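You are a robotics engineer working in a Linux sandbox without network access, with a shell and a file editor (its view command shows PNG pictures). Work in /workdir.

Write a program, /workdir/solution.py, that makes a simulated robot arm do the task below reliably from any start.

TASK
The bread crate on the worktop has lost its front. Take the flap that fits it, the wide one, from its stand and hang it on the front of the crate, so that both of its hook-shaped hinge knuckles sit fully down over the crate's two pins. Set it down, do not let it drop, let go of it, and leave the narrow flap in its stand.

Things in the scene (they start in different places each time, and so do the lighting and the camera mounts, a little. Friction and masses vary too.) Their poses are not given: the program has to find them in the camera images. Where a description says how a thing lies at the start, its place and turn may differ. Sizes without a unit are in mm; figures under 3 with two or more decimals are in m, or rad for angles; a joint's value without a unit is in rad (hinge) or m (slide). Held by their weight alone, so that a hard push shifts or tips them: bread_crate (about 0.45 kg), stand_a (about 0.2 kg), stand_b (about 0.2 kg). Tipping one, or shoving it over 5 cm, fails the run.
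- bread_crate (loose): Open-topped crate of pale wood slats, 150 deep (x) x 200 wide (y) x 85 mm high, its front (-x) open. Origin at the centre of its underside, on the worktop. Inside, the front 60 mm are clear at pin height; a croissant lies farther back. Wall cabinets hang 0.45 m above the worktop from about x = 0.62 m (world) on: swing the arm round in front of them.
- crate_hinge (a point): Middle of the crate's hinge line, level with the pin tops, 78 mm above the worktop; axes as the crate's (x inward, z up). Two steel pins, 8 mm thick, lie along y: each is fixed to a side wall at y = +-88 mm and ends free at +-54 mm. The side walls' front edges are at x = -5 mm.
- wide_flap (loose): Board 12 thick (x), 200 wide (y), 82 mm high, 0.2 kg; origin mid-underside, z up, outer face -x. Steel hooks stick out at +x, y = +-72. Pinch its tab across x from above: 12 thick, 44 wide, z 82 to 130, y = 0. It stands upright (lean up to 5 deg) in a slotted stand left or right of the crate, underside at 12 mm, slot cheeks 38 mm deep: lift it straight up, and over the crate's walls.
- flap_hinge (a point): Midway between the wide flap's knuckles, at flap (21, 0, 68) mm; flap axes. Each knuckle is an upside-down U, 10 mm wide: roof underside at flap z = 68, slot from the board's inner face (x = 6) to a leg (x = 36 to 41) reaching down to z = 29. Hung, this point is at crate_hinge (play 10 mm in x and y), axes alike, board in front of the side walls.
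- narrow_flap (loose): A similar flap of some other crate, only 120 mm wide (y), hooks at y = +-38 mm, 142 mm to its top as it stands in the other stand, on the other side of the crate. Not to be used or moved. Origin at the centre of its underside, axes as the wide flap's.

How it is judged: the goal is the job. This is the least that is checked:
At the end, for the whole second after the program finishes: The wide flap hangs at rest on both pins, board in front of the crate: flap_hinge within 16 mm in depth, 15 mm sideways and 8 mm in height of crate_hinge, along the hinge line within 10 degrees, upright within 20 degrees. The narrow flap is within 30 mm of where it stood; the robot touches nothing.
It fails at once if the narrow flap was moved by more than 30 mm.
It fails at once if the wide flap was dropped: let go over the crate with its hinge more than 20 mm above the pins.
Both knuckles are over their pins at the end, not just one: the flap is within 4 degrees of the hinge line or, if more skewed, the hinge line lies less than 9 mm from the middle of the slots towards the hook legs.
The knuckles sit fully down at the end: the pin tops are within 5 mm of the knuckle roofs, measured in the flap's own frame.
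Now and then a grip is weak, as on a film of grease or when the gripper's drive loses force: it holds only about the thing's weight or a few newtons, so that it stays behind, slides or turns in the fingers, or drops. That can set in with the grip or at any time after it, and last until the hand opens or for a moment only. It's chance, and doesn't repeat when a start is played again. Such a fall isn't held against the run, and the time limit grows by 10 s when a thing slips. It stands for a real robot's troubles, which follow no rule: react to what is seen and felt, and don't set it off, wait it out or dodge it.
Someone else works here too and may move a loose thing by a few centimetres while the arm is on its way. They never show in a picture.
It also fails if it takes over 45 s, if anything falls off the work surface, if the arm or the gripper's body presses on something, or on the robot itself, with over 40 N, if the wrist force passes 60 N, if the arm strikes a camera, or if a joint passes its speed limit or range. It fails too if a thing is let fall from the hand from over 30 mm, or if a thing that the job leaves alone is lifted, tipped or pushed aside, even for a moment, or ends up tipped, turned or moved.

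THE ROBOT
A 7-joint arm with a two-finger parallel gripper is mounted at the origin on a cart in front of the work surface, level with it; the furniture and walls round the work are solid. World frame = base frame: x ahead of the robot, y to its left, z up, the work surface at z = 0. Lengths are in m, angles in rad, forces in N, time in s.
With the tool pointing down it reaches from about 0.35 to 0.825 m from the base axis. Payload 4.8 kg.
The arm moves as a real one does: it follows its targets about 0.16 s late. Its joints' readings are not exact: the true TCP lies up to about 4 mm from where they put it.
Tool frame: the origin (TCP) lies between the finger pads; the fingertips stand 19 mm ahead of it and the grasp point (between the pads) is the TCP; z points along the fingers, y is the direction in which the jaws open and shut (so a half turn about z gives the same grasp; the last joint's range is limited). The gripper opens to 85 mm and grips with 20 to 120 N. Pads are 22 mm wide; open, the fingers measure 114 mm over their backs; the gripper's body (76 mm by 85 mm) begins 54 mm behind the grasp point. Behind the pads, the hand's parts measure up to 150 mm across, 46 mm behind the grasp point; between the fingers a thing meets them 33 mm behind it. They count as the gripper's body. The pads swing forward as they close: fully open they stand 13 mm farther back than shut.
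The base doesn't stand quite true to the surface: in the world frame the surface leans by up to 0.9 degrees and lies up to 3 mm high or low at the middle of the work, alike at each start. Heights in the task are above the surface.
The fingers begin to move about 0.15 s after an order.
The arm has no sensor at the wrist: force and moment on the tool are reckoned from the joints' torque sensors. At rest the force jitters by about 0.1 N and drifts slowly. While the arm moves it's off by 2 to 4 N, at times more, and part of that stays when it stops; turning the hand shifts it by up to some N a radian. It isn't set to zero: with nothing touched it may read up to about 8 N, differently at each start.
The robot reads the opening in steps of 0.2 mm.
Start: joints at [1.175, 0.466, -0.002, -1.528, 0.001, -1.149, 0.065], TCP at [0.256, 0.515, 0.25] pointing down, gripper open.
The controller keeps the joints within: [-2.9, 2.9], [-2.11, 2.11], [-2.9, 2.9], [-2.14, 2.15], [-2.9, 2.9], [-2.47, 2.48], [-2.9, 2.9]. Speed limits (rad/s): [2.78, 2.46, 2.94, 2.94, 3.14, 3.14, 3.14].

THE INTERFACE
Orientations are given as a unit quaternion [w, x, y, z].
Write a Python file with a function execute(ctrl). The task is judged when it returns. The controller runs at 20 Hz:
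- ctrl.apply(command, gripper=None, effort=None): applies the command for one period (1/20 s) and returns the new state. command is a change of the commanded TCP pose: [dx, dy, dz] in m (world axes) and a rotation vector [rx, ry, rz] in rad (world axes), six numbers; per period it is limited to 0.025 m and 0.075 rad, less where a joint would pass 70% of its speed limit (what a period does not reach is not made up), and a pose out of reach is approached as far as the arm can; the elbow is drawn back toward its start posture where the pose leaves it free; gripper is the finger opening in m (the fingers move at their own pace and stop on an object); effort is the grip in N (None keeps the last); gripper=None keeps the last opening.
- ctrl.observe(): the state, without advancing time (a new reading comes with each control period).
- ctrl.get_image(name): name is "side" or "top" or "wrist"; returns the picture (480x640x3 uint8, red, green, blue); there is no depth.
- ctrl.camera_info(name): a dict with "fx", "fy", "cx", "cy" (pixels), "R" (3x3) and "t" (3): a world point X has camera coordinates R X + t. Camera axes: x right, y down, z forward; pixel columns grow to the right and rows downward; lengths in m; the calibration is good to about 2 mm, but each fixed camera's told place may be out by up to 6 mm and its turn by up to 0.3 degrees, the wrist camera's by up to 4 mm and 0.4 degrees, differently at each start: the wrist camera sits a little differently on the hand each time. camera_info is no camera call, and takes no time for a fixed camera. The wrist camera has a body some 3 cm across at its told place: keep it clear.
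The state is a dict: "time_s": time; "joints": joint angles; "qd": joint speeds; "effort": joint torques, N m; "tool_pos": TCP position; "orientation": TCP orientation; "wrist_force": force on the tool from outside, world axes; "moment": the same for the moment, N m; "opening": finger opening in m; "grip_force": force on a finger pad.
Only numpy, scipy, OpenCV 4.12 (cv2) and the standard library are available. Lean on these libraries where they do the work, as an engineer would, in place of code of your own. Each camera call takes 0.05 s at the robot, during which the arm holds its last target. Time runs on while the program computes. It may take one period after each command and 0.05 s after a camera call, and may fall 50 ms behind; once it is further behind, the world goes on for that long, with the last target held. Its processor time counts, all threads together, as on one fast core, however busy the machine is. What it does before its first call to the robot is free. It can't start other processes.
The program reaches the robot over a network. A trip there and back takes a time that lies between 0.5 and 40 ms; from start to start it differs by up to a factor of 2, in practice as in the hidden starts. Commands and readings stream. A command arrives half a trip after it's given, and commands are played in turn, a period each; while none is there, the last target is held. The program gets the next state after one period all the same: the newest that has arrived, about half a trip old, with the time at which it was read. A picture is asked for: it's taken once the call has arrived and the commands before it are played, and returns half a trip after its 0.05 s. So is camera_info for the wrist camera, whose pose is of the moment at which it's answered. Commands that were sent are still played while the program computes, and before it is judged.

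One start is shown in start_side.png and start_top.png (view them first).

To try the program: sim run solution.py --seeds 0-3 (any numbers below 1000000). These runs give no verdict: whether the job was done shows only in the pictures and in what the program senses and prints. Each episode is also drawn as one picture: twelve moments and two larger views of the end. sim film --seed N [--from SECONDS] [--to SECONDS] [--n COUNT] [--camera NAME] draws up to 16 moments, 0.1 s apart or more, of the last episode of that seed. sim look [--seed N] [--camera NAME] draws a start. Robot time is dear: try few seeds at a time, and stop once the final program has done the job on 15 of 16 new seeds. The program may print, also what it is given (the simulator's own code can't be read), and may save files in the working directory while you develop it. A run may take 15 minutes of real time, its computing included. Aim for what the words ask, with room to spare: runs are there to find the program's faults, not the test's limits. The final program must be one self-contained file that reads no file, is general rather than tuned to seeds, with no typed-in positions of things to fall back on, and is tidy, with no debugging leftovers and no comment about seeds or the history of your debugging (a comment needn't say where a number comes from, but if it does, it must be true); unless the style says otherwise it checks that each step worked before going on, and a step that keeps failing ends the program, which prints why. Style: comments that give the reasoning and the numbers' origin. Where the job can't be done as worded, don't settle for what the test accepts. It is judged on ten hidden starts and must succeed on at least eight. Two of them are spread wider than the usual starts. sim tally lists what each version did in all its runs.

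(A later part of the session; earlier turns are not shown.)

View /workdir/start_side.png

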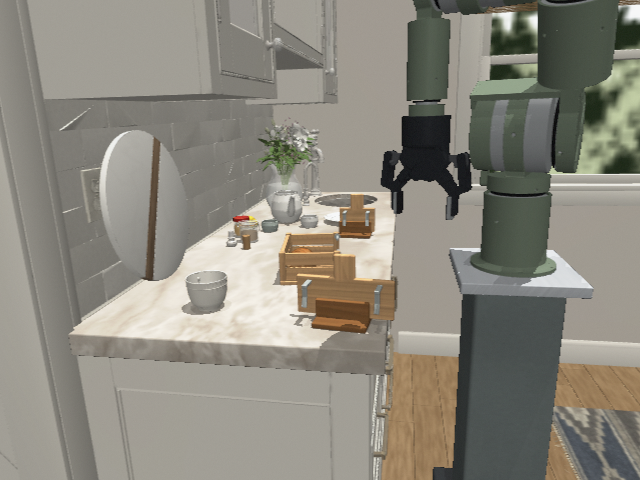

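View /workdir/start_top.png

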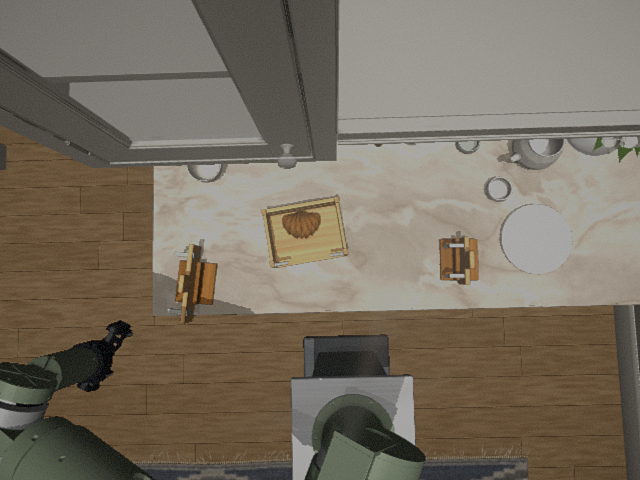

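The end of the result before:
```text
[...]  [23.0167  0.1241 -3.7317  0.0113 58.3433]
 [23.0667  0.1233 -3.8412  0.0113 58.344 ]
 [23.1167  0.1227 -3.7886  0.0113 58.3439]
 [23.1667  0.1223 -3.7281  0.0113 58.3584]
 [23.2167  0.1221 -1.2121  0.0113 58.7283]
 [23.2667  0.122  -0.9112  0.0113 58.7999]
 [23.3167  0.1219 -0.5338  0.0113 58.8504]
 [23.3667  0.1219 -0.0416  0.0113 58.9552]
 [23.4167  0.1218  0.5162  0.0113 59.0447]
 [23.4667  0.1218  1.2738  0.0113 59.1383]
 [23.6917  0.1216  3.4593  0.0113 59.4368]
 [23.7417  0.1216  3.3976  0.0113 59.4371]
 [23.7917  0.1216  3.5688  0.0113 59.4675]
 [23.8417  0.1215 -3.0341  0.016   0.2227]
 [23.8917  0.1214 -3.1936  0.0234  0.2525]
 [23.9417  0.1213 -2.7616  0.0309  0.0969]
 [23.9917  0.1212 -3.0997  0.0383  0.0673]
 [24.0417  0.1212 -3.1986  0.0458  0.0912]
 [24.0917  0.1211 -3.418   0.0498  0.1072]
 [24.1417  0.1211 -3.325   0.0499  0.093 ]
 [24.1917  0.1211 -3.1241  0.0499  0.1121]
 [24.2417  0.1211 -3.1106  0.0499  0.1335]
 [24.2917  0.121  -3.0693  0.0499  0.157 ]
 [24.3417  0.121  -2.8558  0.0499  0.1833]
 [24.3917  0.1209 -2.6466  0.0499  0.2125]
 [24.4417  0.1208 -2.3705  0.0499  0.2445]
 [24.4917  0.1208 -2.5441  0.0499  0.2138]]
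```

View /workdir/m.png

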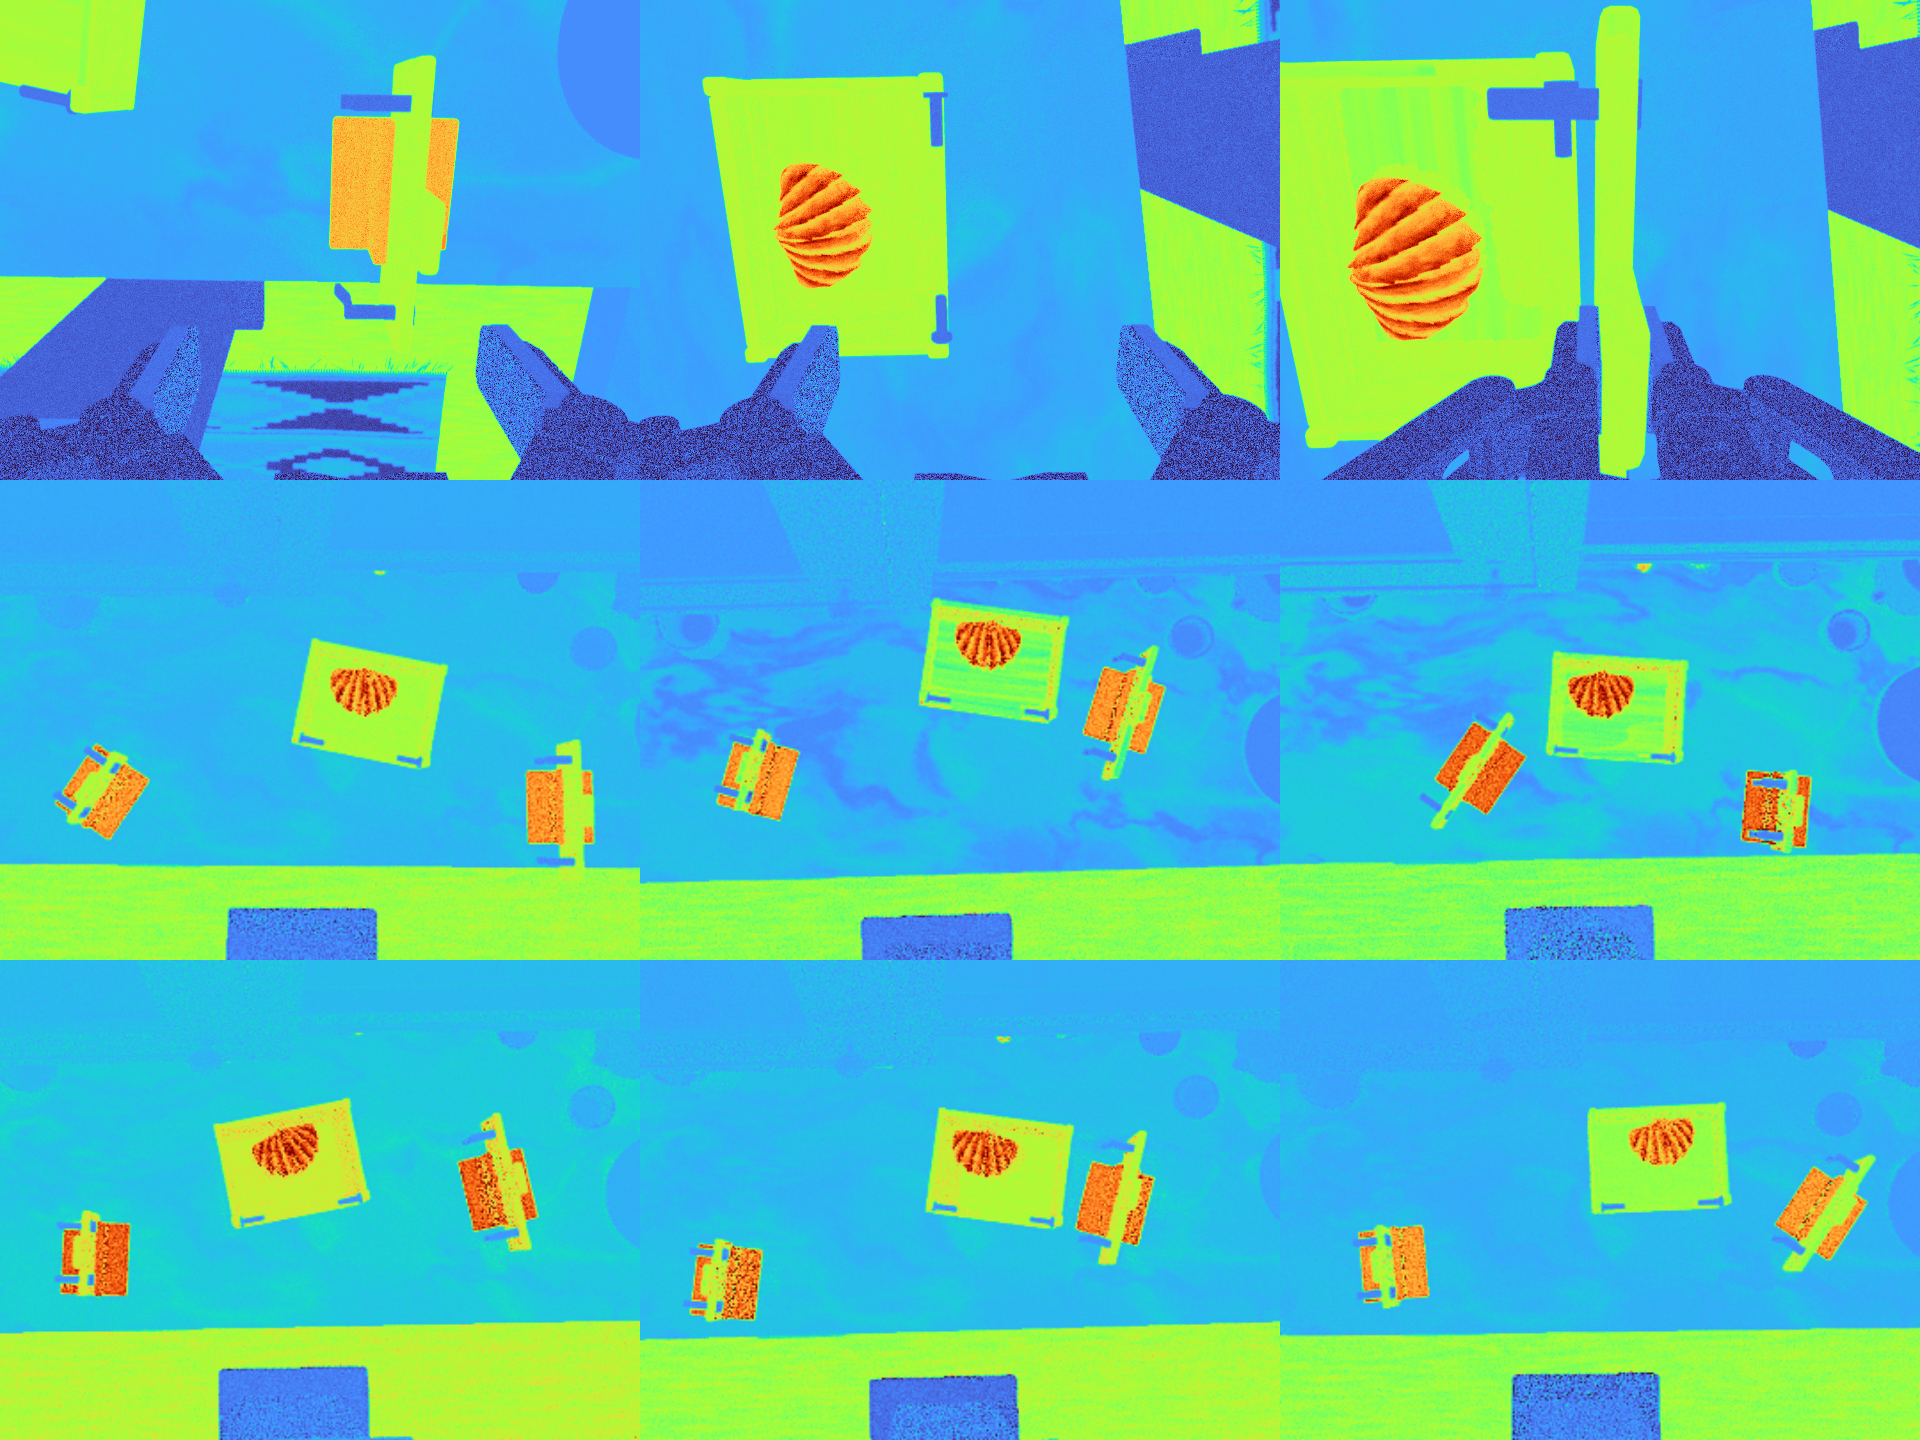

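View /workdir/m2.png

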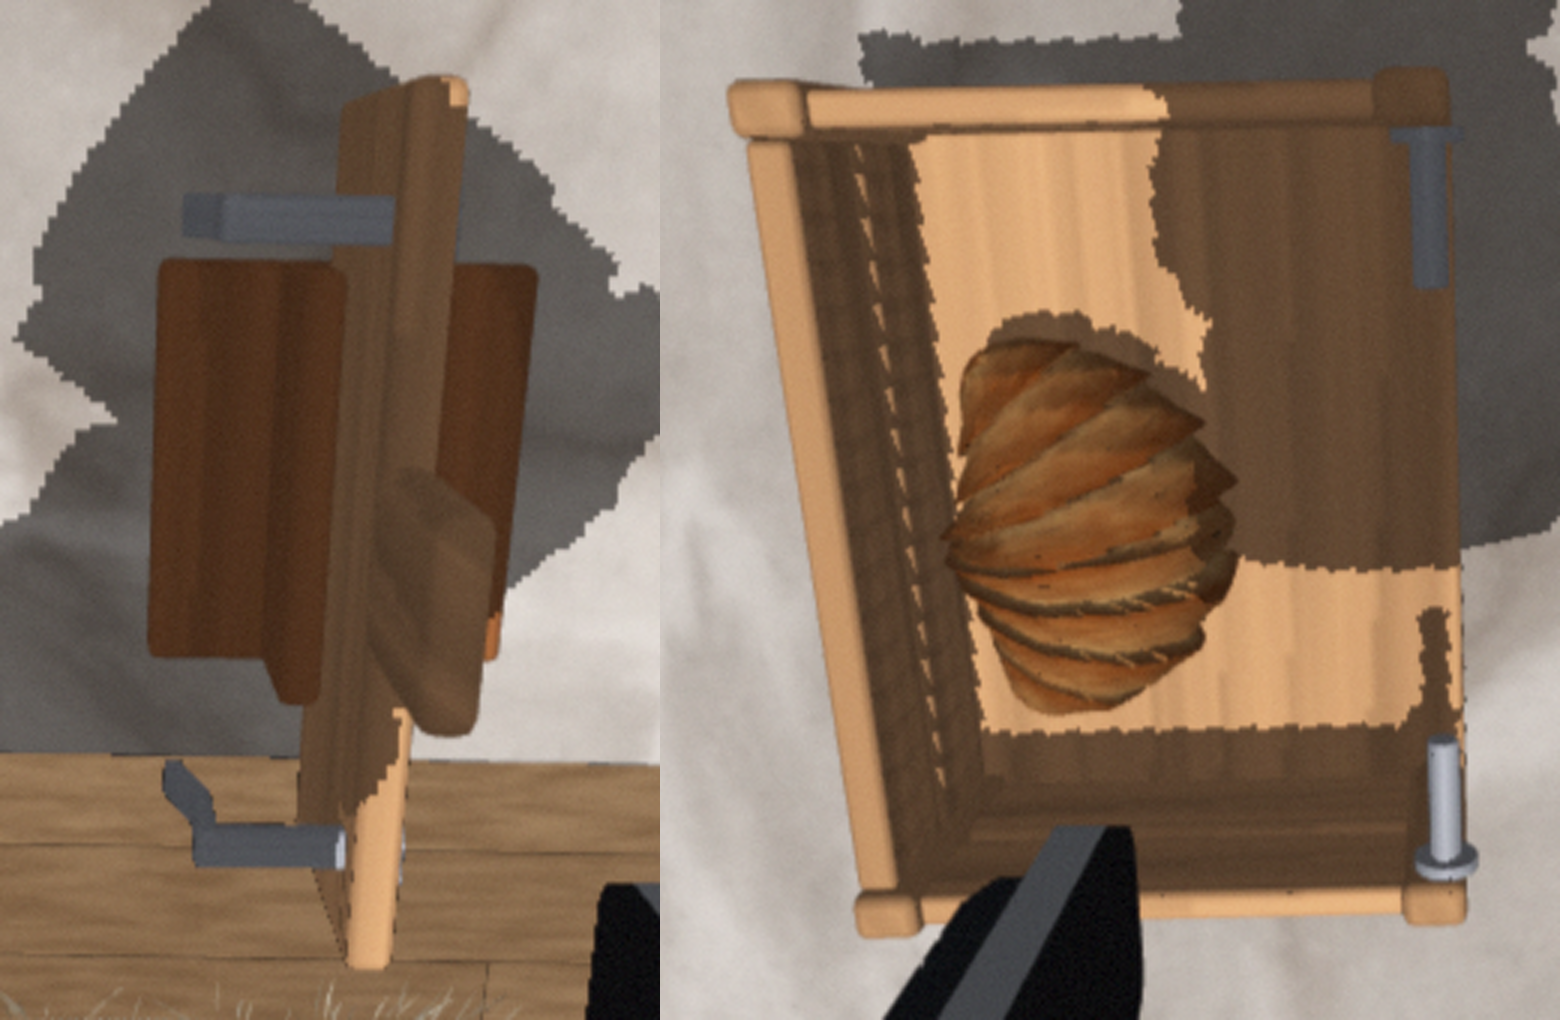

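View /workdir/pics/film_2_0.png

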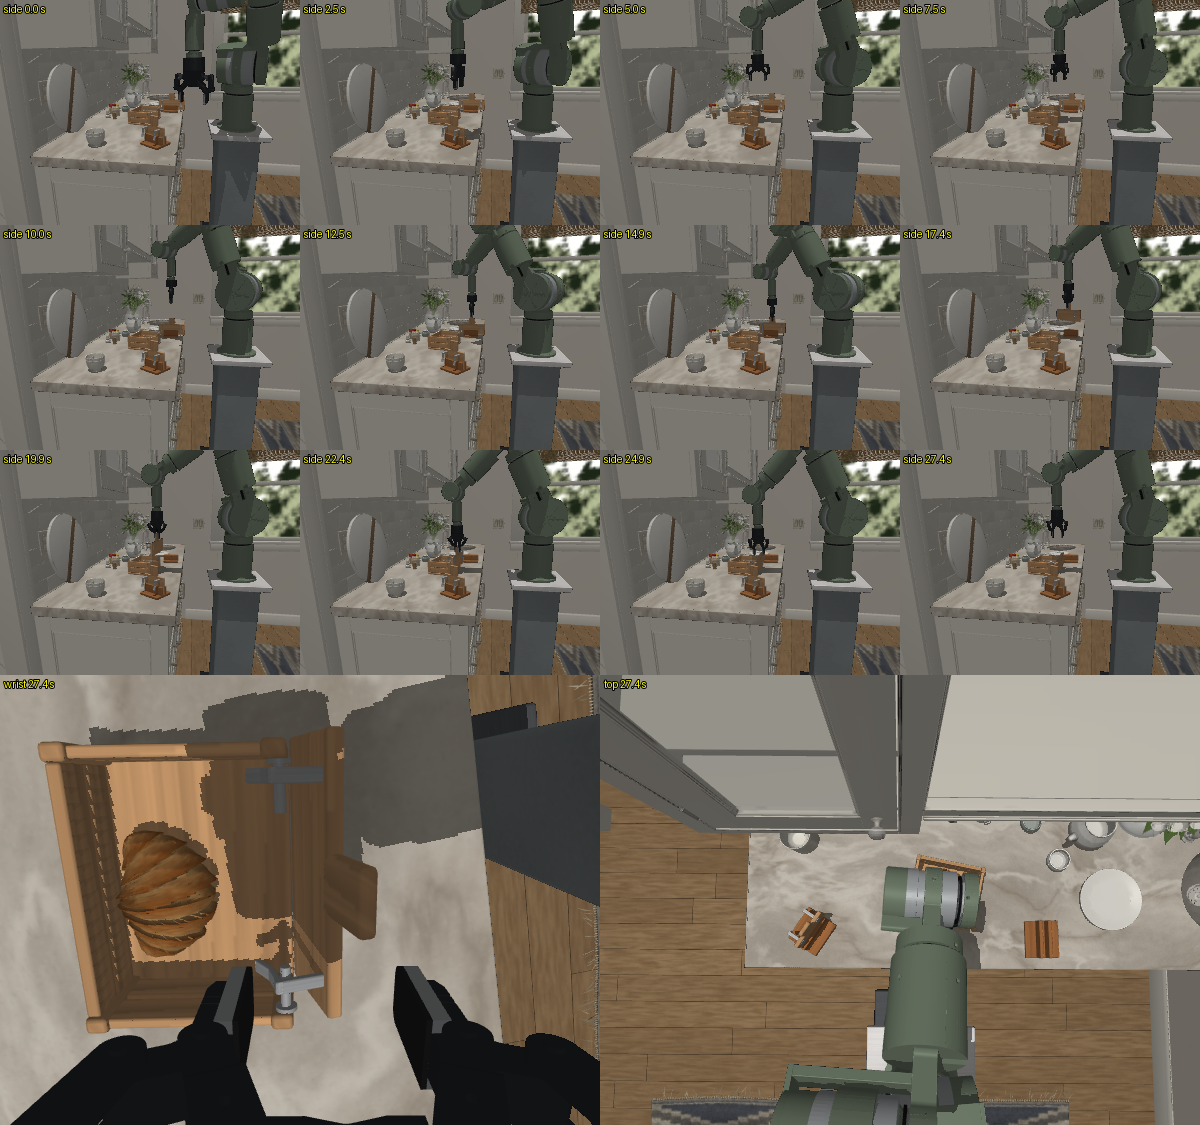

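```bash
cd /workdir; cat > vis.py <<'E'
import itertools

import cv2
import numpy as np
from scipy.ndimage import map_coordinates
from scipy.optimize import least_squares
from scipy.spatial.transform import Rotation

cv2.setNumThreads(1)
MM = 0.001
STEEL, WORKTOP, WOOD, STAND = -0.1, 0.1, 0.7, 1.1


def pose(xyz=(0, 0, 0), rotvec=(0, 0, 0)):
    T = np.eye(4)
    T[:3, :3] = Rotation.from_rotvec(rotvec).as_matrix()
    T[:3, 3] = xyz
    return T


def transform(T, points):
    return np.asarray(points) @ T[:3, :3].T + T[:3, 3]


def yaw_of(T):
    return np.arctan2(-T[0, 1], T[1, 1])


class Shape:
    def __init__(self, *boxes):
        rows = []
        for x, y, z, tint in boxes:
            for span in {tuple(y), (-y[1], -y[0])}:
                rows.append([*x, *span, *z, tint])
        rows = np.array(rows, float)
        self.low, self.high, self.tint = rows[:, 0:6:2] * MM, rows[:, 1:6:2] * MM, rows[:, 6]
        points, along, faces = [], [], []
        for low, high in zip(self.low, self.high):
            for axis in range(3):
                a, b = (axis + 1) % 3, (axis + 2) % 3
                count = max(1, int((high[axis] - low[axis]) / (5 * MM)))
                for sa, sb in itertools.product((-1, 1), repeat=2):
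                    p = np.zeros((count, 3))
                    p[:, axis] = np.linspace(low[axis], high[axis], 2 * count + 1)[1::2]
                    p[:, a] = high[a] if sa > 0 else low[a]
                    p[:, b] = high[b] if sb > 0 else low[b]
                    points.append(p)
                    along += [np.eye(3)[axis]] * count
                    faces += [[sa * np.eye(3)[a], sb * np.eye(3)[b]]] * count
        self.points, self.along, self.faces = np.vstack(points), np.array(along), np.array(faces)
E
cat > vis.py <<'E'
import itertools

import cv2
import numpy as np
from scipy.optimize import least_squares
from scipy.spatial.transform import Rotation

cv2.setNumThreads(1)
MM = 0.001
STEEL, WORKTOP, WOOD, STAND = -0.1, 0.1, 0.7, 1.1


def pose(xyz=(0, 0, 0), rotvec=(0, 0, 0)):
    T = np.eye(4)
    T[:3, :3] = Rotation.from_rotvec(rotvec).as_matrix()
    T[:3, 3] = xyz
    return T


def transform(T, points):
    return np.asarray(points) @ T[:3, :3].T + T[:3, 3]


def yaw_of(T):
    return np.arctan2(-T[0, 1], T[1, 1])


class Shape:
    def __init__(self, *boxes):
        rows = np.array([[*x, *span, *z, tint] for x, y, z, tint in boxes
                         for span in sorted({y, (-y[1], -y[0])})], float)
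        self.low, self.high, self.tint = rows[:, 0:6:2] * MM, rows[:, 1:6:2] * MM, rows[:, 6]
        unit = np.eye(3)
        samples = []
        for box, (low, high) in enumerate(zip(self.low, self.high)):
            centre, half = (low + high) / 2, (high - low) / 2
            for axis, sa, sb in itertools.product(range(3), (-1, 1), (-1, 1)):
                a, b = sa * unit[axis - 1], sb * unit[axis - 2]
                count = max(1, round(2 * half[axis] / (5 * MM)))
                for s in np.linspace(-1, 1, 2 * count + 1)[1::2]:
                    samples.append((centre + half * (a + b + s * unit[axis]), unit[axis], a, b, box))
        self.points, self.along, self.face_a, self.face_b, self.box = map(np.array, zip(*samples))

    def ranges(self, T, eye, rays):
        """Distance along each ray to each box, inf for a miss."""
        eye = (eye - T[:3, 3]) @ T[:3, :3]
        rays = (rays @ T[:3, :3]).T[:, :, None] + 1e-12
        a, b = (self.low - eye).T[:, None] / rays, (self.high - eye).T[:, None] / rays
        enter, leave = np.minimum(a, b).max(0), np.maximum(a, b).min(0)
        return np.where((enter < leave) & (enter > 0), enter, np.inf)


FLAP = Shape(((-6, 6), (-100, 100), (0, 82), WOOD),
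             ((-6, 6), (-22, 22), (82, 130), WOOD),
             ((6, 41), (67, 77), (68, 74), STEEL),
             ((36, 41), (67, 77), (48, 68), STEEL))
HOLDER = Shape(((-45, 45), (-50, 50), (-12, 0), STAND),
               ((7.5, 15.5), (-50, 50), (0, 38), STAND),
               ((-15.5, -7.5), (-50, 50), (0, 38), STAND))
CRATE = Shape(((-75, 75), (-98, 98), (0, 8), WOOD),
              ((-75, 75), (89, 98), (0, 85), WOOD),
              ((64, 73), (-98, 98), (0, 85), WOOD),
              ((-75, -60), (88, 101), (0, 85), WOOD),
              ((60, 75), (88, 101), (0, 85), WOOD),
              ((-73.5, -66.5), (54, 85), (70.5, 77.5), STEEL))


class View:
    def __init__(self, image, info):
        rgb = image.astype(np.float32) + 8
        self.tint = cv2.GaussianBlur(np.log(rgb[..., 0] / rgb[..., 2]), (0, 0), 0.7)
        self.hand = cv2.blur(image[..., 0], (3, 3)) < 28
        K = np.array([[info["fx"], 0, info["cx"]], [0, info["fy"], info["cy"]], [0, 0, 1]])
        R, t = np.array(info["R"]), np.array(info["t"])
        self.P = K @ np.c_[R, t]
        self.eye = -R.T @ t
        self.unproject = np.linalg.inv(K @ R)

    def project(self, points):
        h = points @ self.P[:, :3].T + self.P[:, 3]
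        return h[..., :2] / h[..., 2:]

    def rays(self, pixels):
        return np.c_[pixels, np.ones(len(pixels))] @ self.unproject.T

    def at_height(self, pixel, z):
        ray = self.rays([pixel])[0]
        return self.eye + ray * (z - self.eye[2]) / ray[2]

    def sample(self, pixels):
        return cv2.remap(self.tint, pixels.astype(np.float32), None, cv2.INTER_LINEAR,
                         borderMode=cv2.BORDER_REPLICATE)

    def outline(self, shape, T, others=()):
        sight = shape.points - transform(np.linalg.inv(T), self.eye)
        rim = np.sum(sight * shape.face_a, 1) * np.sum(sight * shape.face_b, 1) < 0
        points, box = shape.points[rim], shape.box[rim]
        pixels = self.project(transform(T, points))
        tangent = self.project(transform(T, points + MM * shape.along[rim])) - pixels
        length = np.linalg.norm(tangent, axis=1) + 1e-9
        normals = tangent[:, ::-1] * [1, -1] / length[:, None]
        centres = self.project(transform(T, (shape.low + shape.high) / 2))[box]
        normals *= np.sign(np.sum((pixels - centres) * normals, 1))[:, None]
        scene = [(shape, T), *others]
        tints = np.concatenate([s.tint for s, _ in scene] + [[WORKTOP]])
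        rays = self.rays(np.vstack([pixels - 0.5 * normals, pixels + 2 * normals]))
        ranges = np.hstack([s.ranges(Ts, self.eye, rays) for s, Ts in scene] + [np.full((len(rays), 1), 99.)])
        inside, outside = ranges.argmin(1).reshape(2, -1)
        step = tints[inside] - tints[outside]
        keep = (inside == box) & (step != 0) & np.all((pixels > 3) & (pixels < [636, 476]), 1)
        keep &= length > 0.3 * length.max()
        u, v = np.round(pixels - 2 * normals).astype(int).T
        keep &= ~self.hand[v.clip(0, 479), u.clip(0, 639)]
        return points[keep], pixels[keep], normals[keep], step[keep]


def search(view, shape, T, reach, turns, others=(), attached=()):
    grid = np.arange(-reach, reach + 1e-6, 4 * MM)
    shifts = np.array([(x, y, 0) for x in grid for y in grid])
    best = (-1, T)
    for turn in turns:
        Tt = T.copy()
        Tt[:3, :3] = pose(rotvec=(0, 0, turn))[:3, :3] @ T[:3, :3]
        ...
    return best


def refine(views, shape, T, slack, others=(), attached=()):
    slack = np.array(slack, float)
    x = np.zeros(6)
    def moved(x):
        return T @ pose(x[:3] * slack[:3], x[3:] * slack[3:])
    for reach in (6, 4, 2.5, 1.5):
        found, total = [], 0
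        for view in views:
            Tx = moved(x)
            points, pixels, normals, step = view.outline(shape, Tx, [*others, *((s, Tx) for s in attached)])
            scale = np.linalg.norm(view.project(Tx[:3, 3] + [[0, 0, .07], [MM, 0, .07]]).T @ [1, -1])
            n = int(max(2, reach * scale) * 2)
            offsets = np.arange(-n - 2, n + 3) / 2
            profile = view.sample(pixels[:, None] + offsets[:, None] * normals[:, None])
            drop = (profile[:, :-4] - profile[:, 4:]) * np.sign(step)[:, None]
            offsets = offsets[2:-2]
            peak = (np.minimum(drop / np.abs(step)[:, None], 1.0) - 0.3 * np.abs(offsets) / offsets[-1] + 0.1 * drop).argmax(1)
            rows = np.arange(len(peak))
            near = np.abs(offsets - offsets[peak, None]) <= 1.5
            weight = np.maximum(drop, 0) ** 2 * near + 1e-9
            offset = weight @ offsets / weight.sum(1)
            good = drop[rows, peak] > np.maximum(0.35 * np.abs(step), 0.08)
            found.append((view, points[good], (pixels + offset[:, None] * normals)[good], normals[good], scale))
            total += len(points)
        def misses(x):
            Tx = moved(x)
            return np.concatenate([np.sum((v.project(transform(Tx, p)) - q) * n, 1) / max(1, 0.5 * s) for v, p, q, n, s in found])
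        def residuals(x):
            r = misses(x)
            return np.r_[0.5 * np.sign(r) * np.sqrt(np.log1p((r / c) ** 2)) * c, x]
        c = max(1, reach / 2)
        x = least_squares(residuals, x, method="lm", max_nfev=60).x
    return moved(x), np.sum(np.abs(misses(x)) < 1.5) / max(total, 1), found
E
cat > t1.py <<'E'
from vis import *
import pickle,time
np.set_printoptions(precision=1,suppress=True)
L,_=pickle.load(open('d/e0.pkl','rb'));N={D['name']:D for D in L}
def draw(im,v,sh,T,others=(),k=2):
    o=cv2.resize(im[:,:,::-1],None,fx=k,fy=k,interpolation=cv2.INTER_CUBIC)
    for s,Ts in [(sh,T),*others]:
        p,px,n,st=v.outline(s,Ts,[x for x in [(sh,T),*others] if x[0] is not s])
        for q in px: cv2.circle(o,tuple(np.round((q+.5)*k-.5).astype(int)),1,(0,255,0) if s is sh else (255,0,255),-1)
    return o
def pr(n,T,q): print(n,T[:3,3]*1000,np.degrees(Rotation.from_matrix(T[:3,:3]).as_euler('xyz')),round(q,2))
C=pose([.49+.07*.98,-.0567-.07*.198,0],[0,0,np.radians(-11.4)]);F=pose([.406,-.3595,.012],[0,0,np.radians(91)])
O=[]
for n,c in [('start','top'),('crate','wrist'),('crate2','wrist')]:
    v=View(*N[n][c]);t=time.time();T,q,_=refine([v],CRATE,C,[.01,.01,.005,.01,.01,.05]);pr(n,T,q);print(time.time()-t)
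    if c=='wrist':O.append(draw(N[n][c][0],v,CRATE,T))
for n,c in [('start','top'),('flapside','wrist'),('flap','wrist'),('flap19','wrist'),('open','wrist'),('shut','wrist')]:
    v=View(*N[n][c]);T,q,_=refine([v],FLAP,F,[.01,.01,.005,.01,.05,.05],attached=[HOLDER]);pr(n,T,q)
    if n in('flapside','open'):O.append(draw(N[n][c][0],v,FLAP,T,[(HOLDER,T)]))
T,q,_=refine([View(*N[n]['wrist']) for n in('flapside','flap','flap19','open')],FLAP,F,[.01,.01,.005,.01,.05,.05],attached=[HOLDER]);pr('all',T,q)
cv2.imwrite('m.png',np.vstack([np.hstack([o[:,100:1100] for o in O[:2]]),np.hstack([o[:,100:1100] for o in O[2:]])]))
E
python3 t1.py
```

View /workdir/m.png

```text
start [561.1 -68.    1.3] [  0.2  -0.1 -11.3] 0.97
0.019063472747802734
crate [560.5 -69.9   0.8] [ -0.   -0.4 -10.3] 0.47
0.024029970169067383
crate2 [556.4 -61.7  -2.1] [ -0.   -0.2 -10.3] 0.98
0.02179098129272461
start [ 406.2 -361.8   12.3] [-0.   1.1 90.3] 0.75
flapside [ 406.2 -356.6   12.3] [-0.1  0.3 91.1] 0.63
flap [ 406.5 -355.6   13.8] [-0.  -0.4 91.1] 0.76
flap19 [ 405.8 -356.7   13.2] [-0.1 -0.4 91.2] 0.76
open [ 406.  -358.2   15.6] [-0.4 -0.1 91.1] 0.82
shut [ 404.9 -358.4   15.8] [-0.1 -0.1 91.7] 0.71
all [ 405.3 -356.7   12. ] [ 0.5 -0.3 91.2] 0.58
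```

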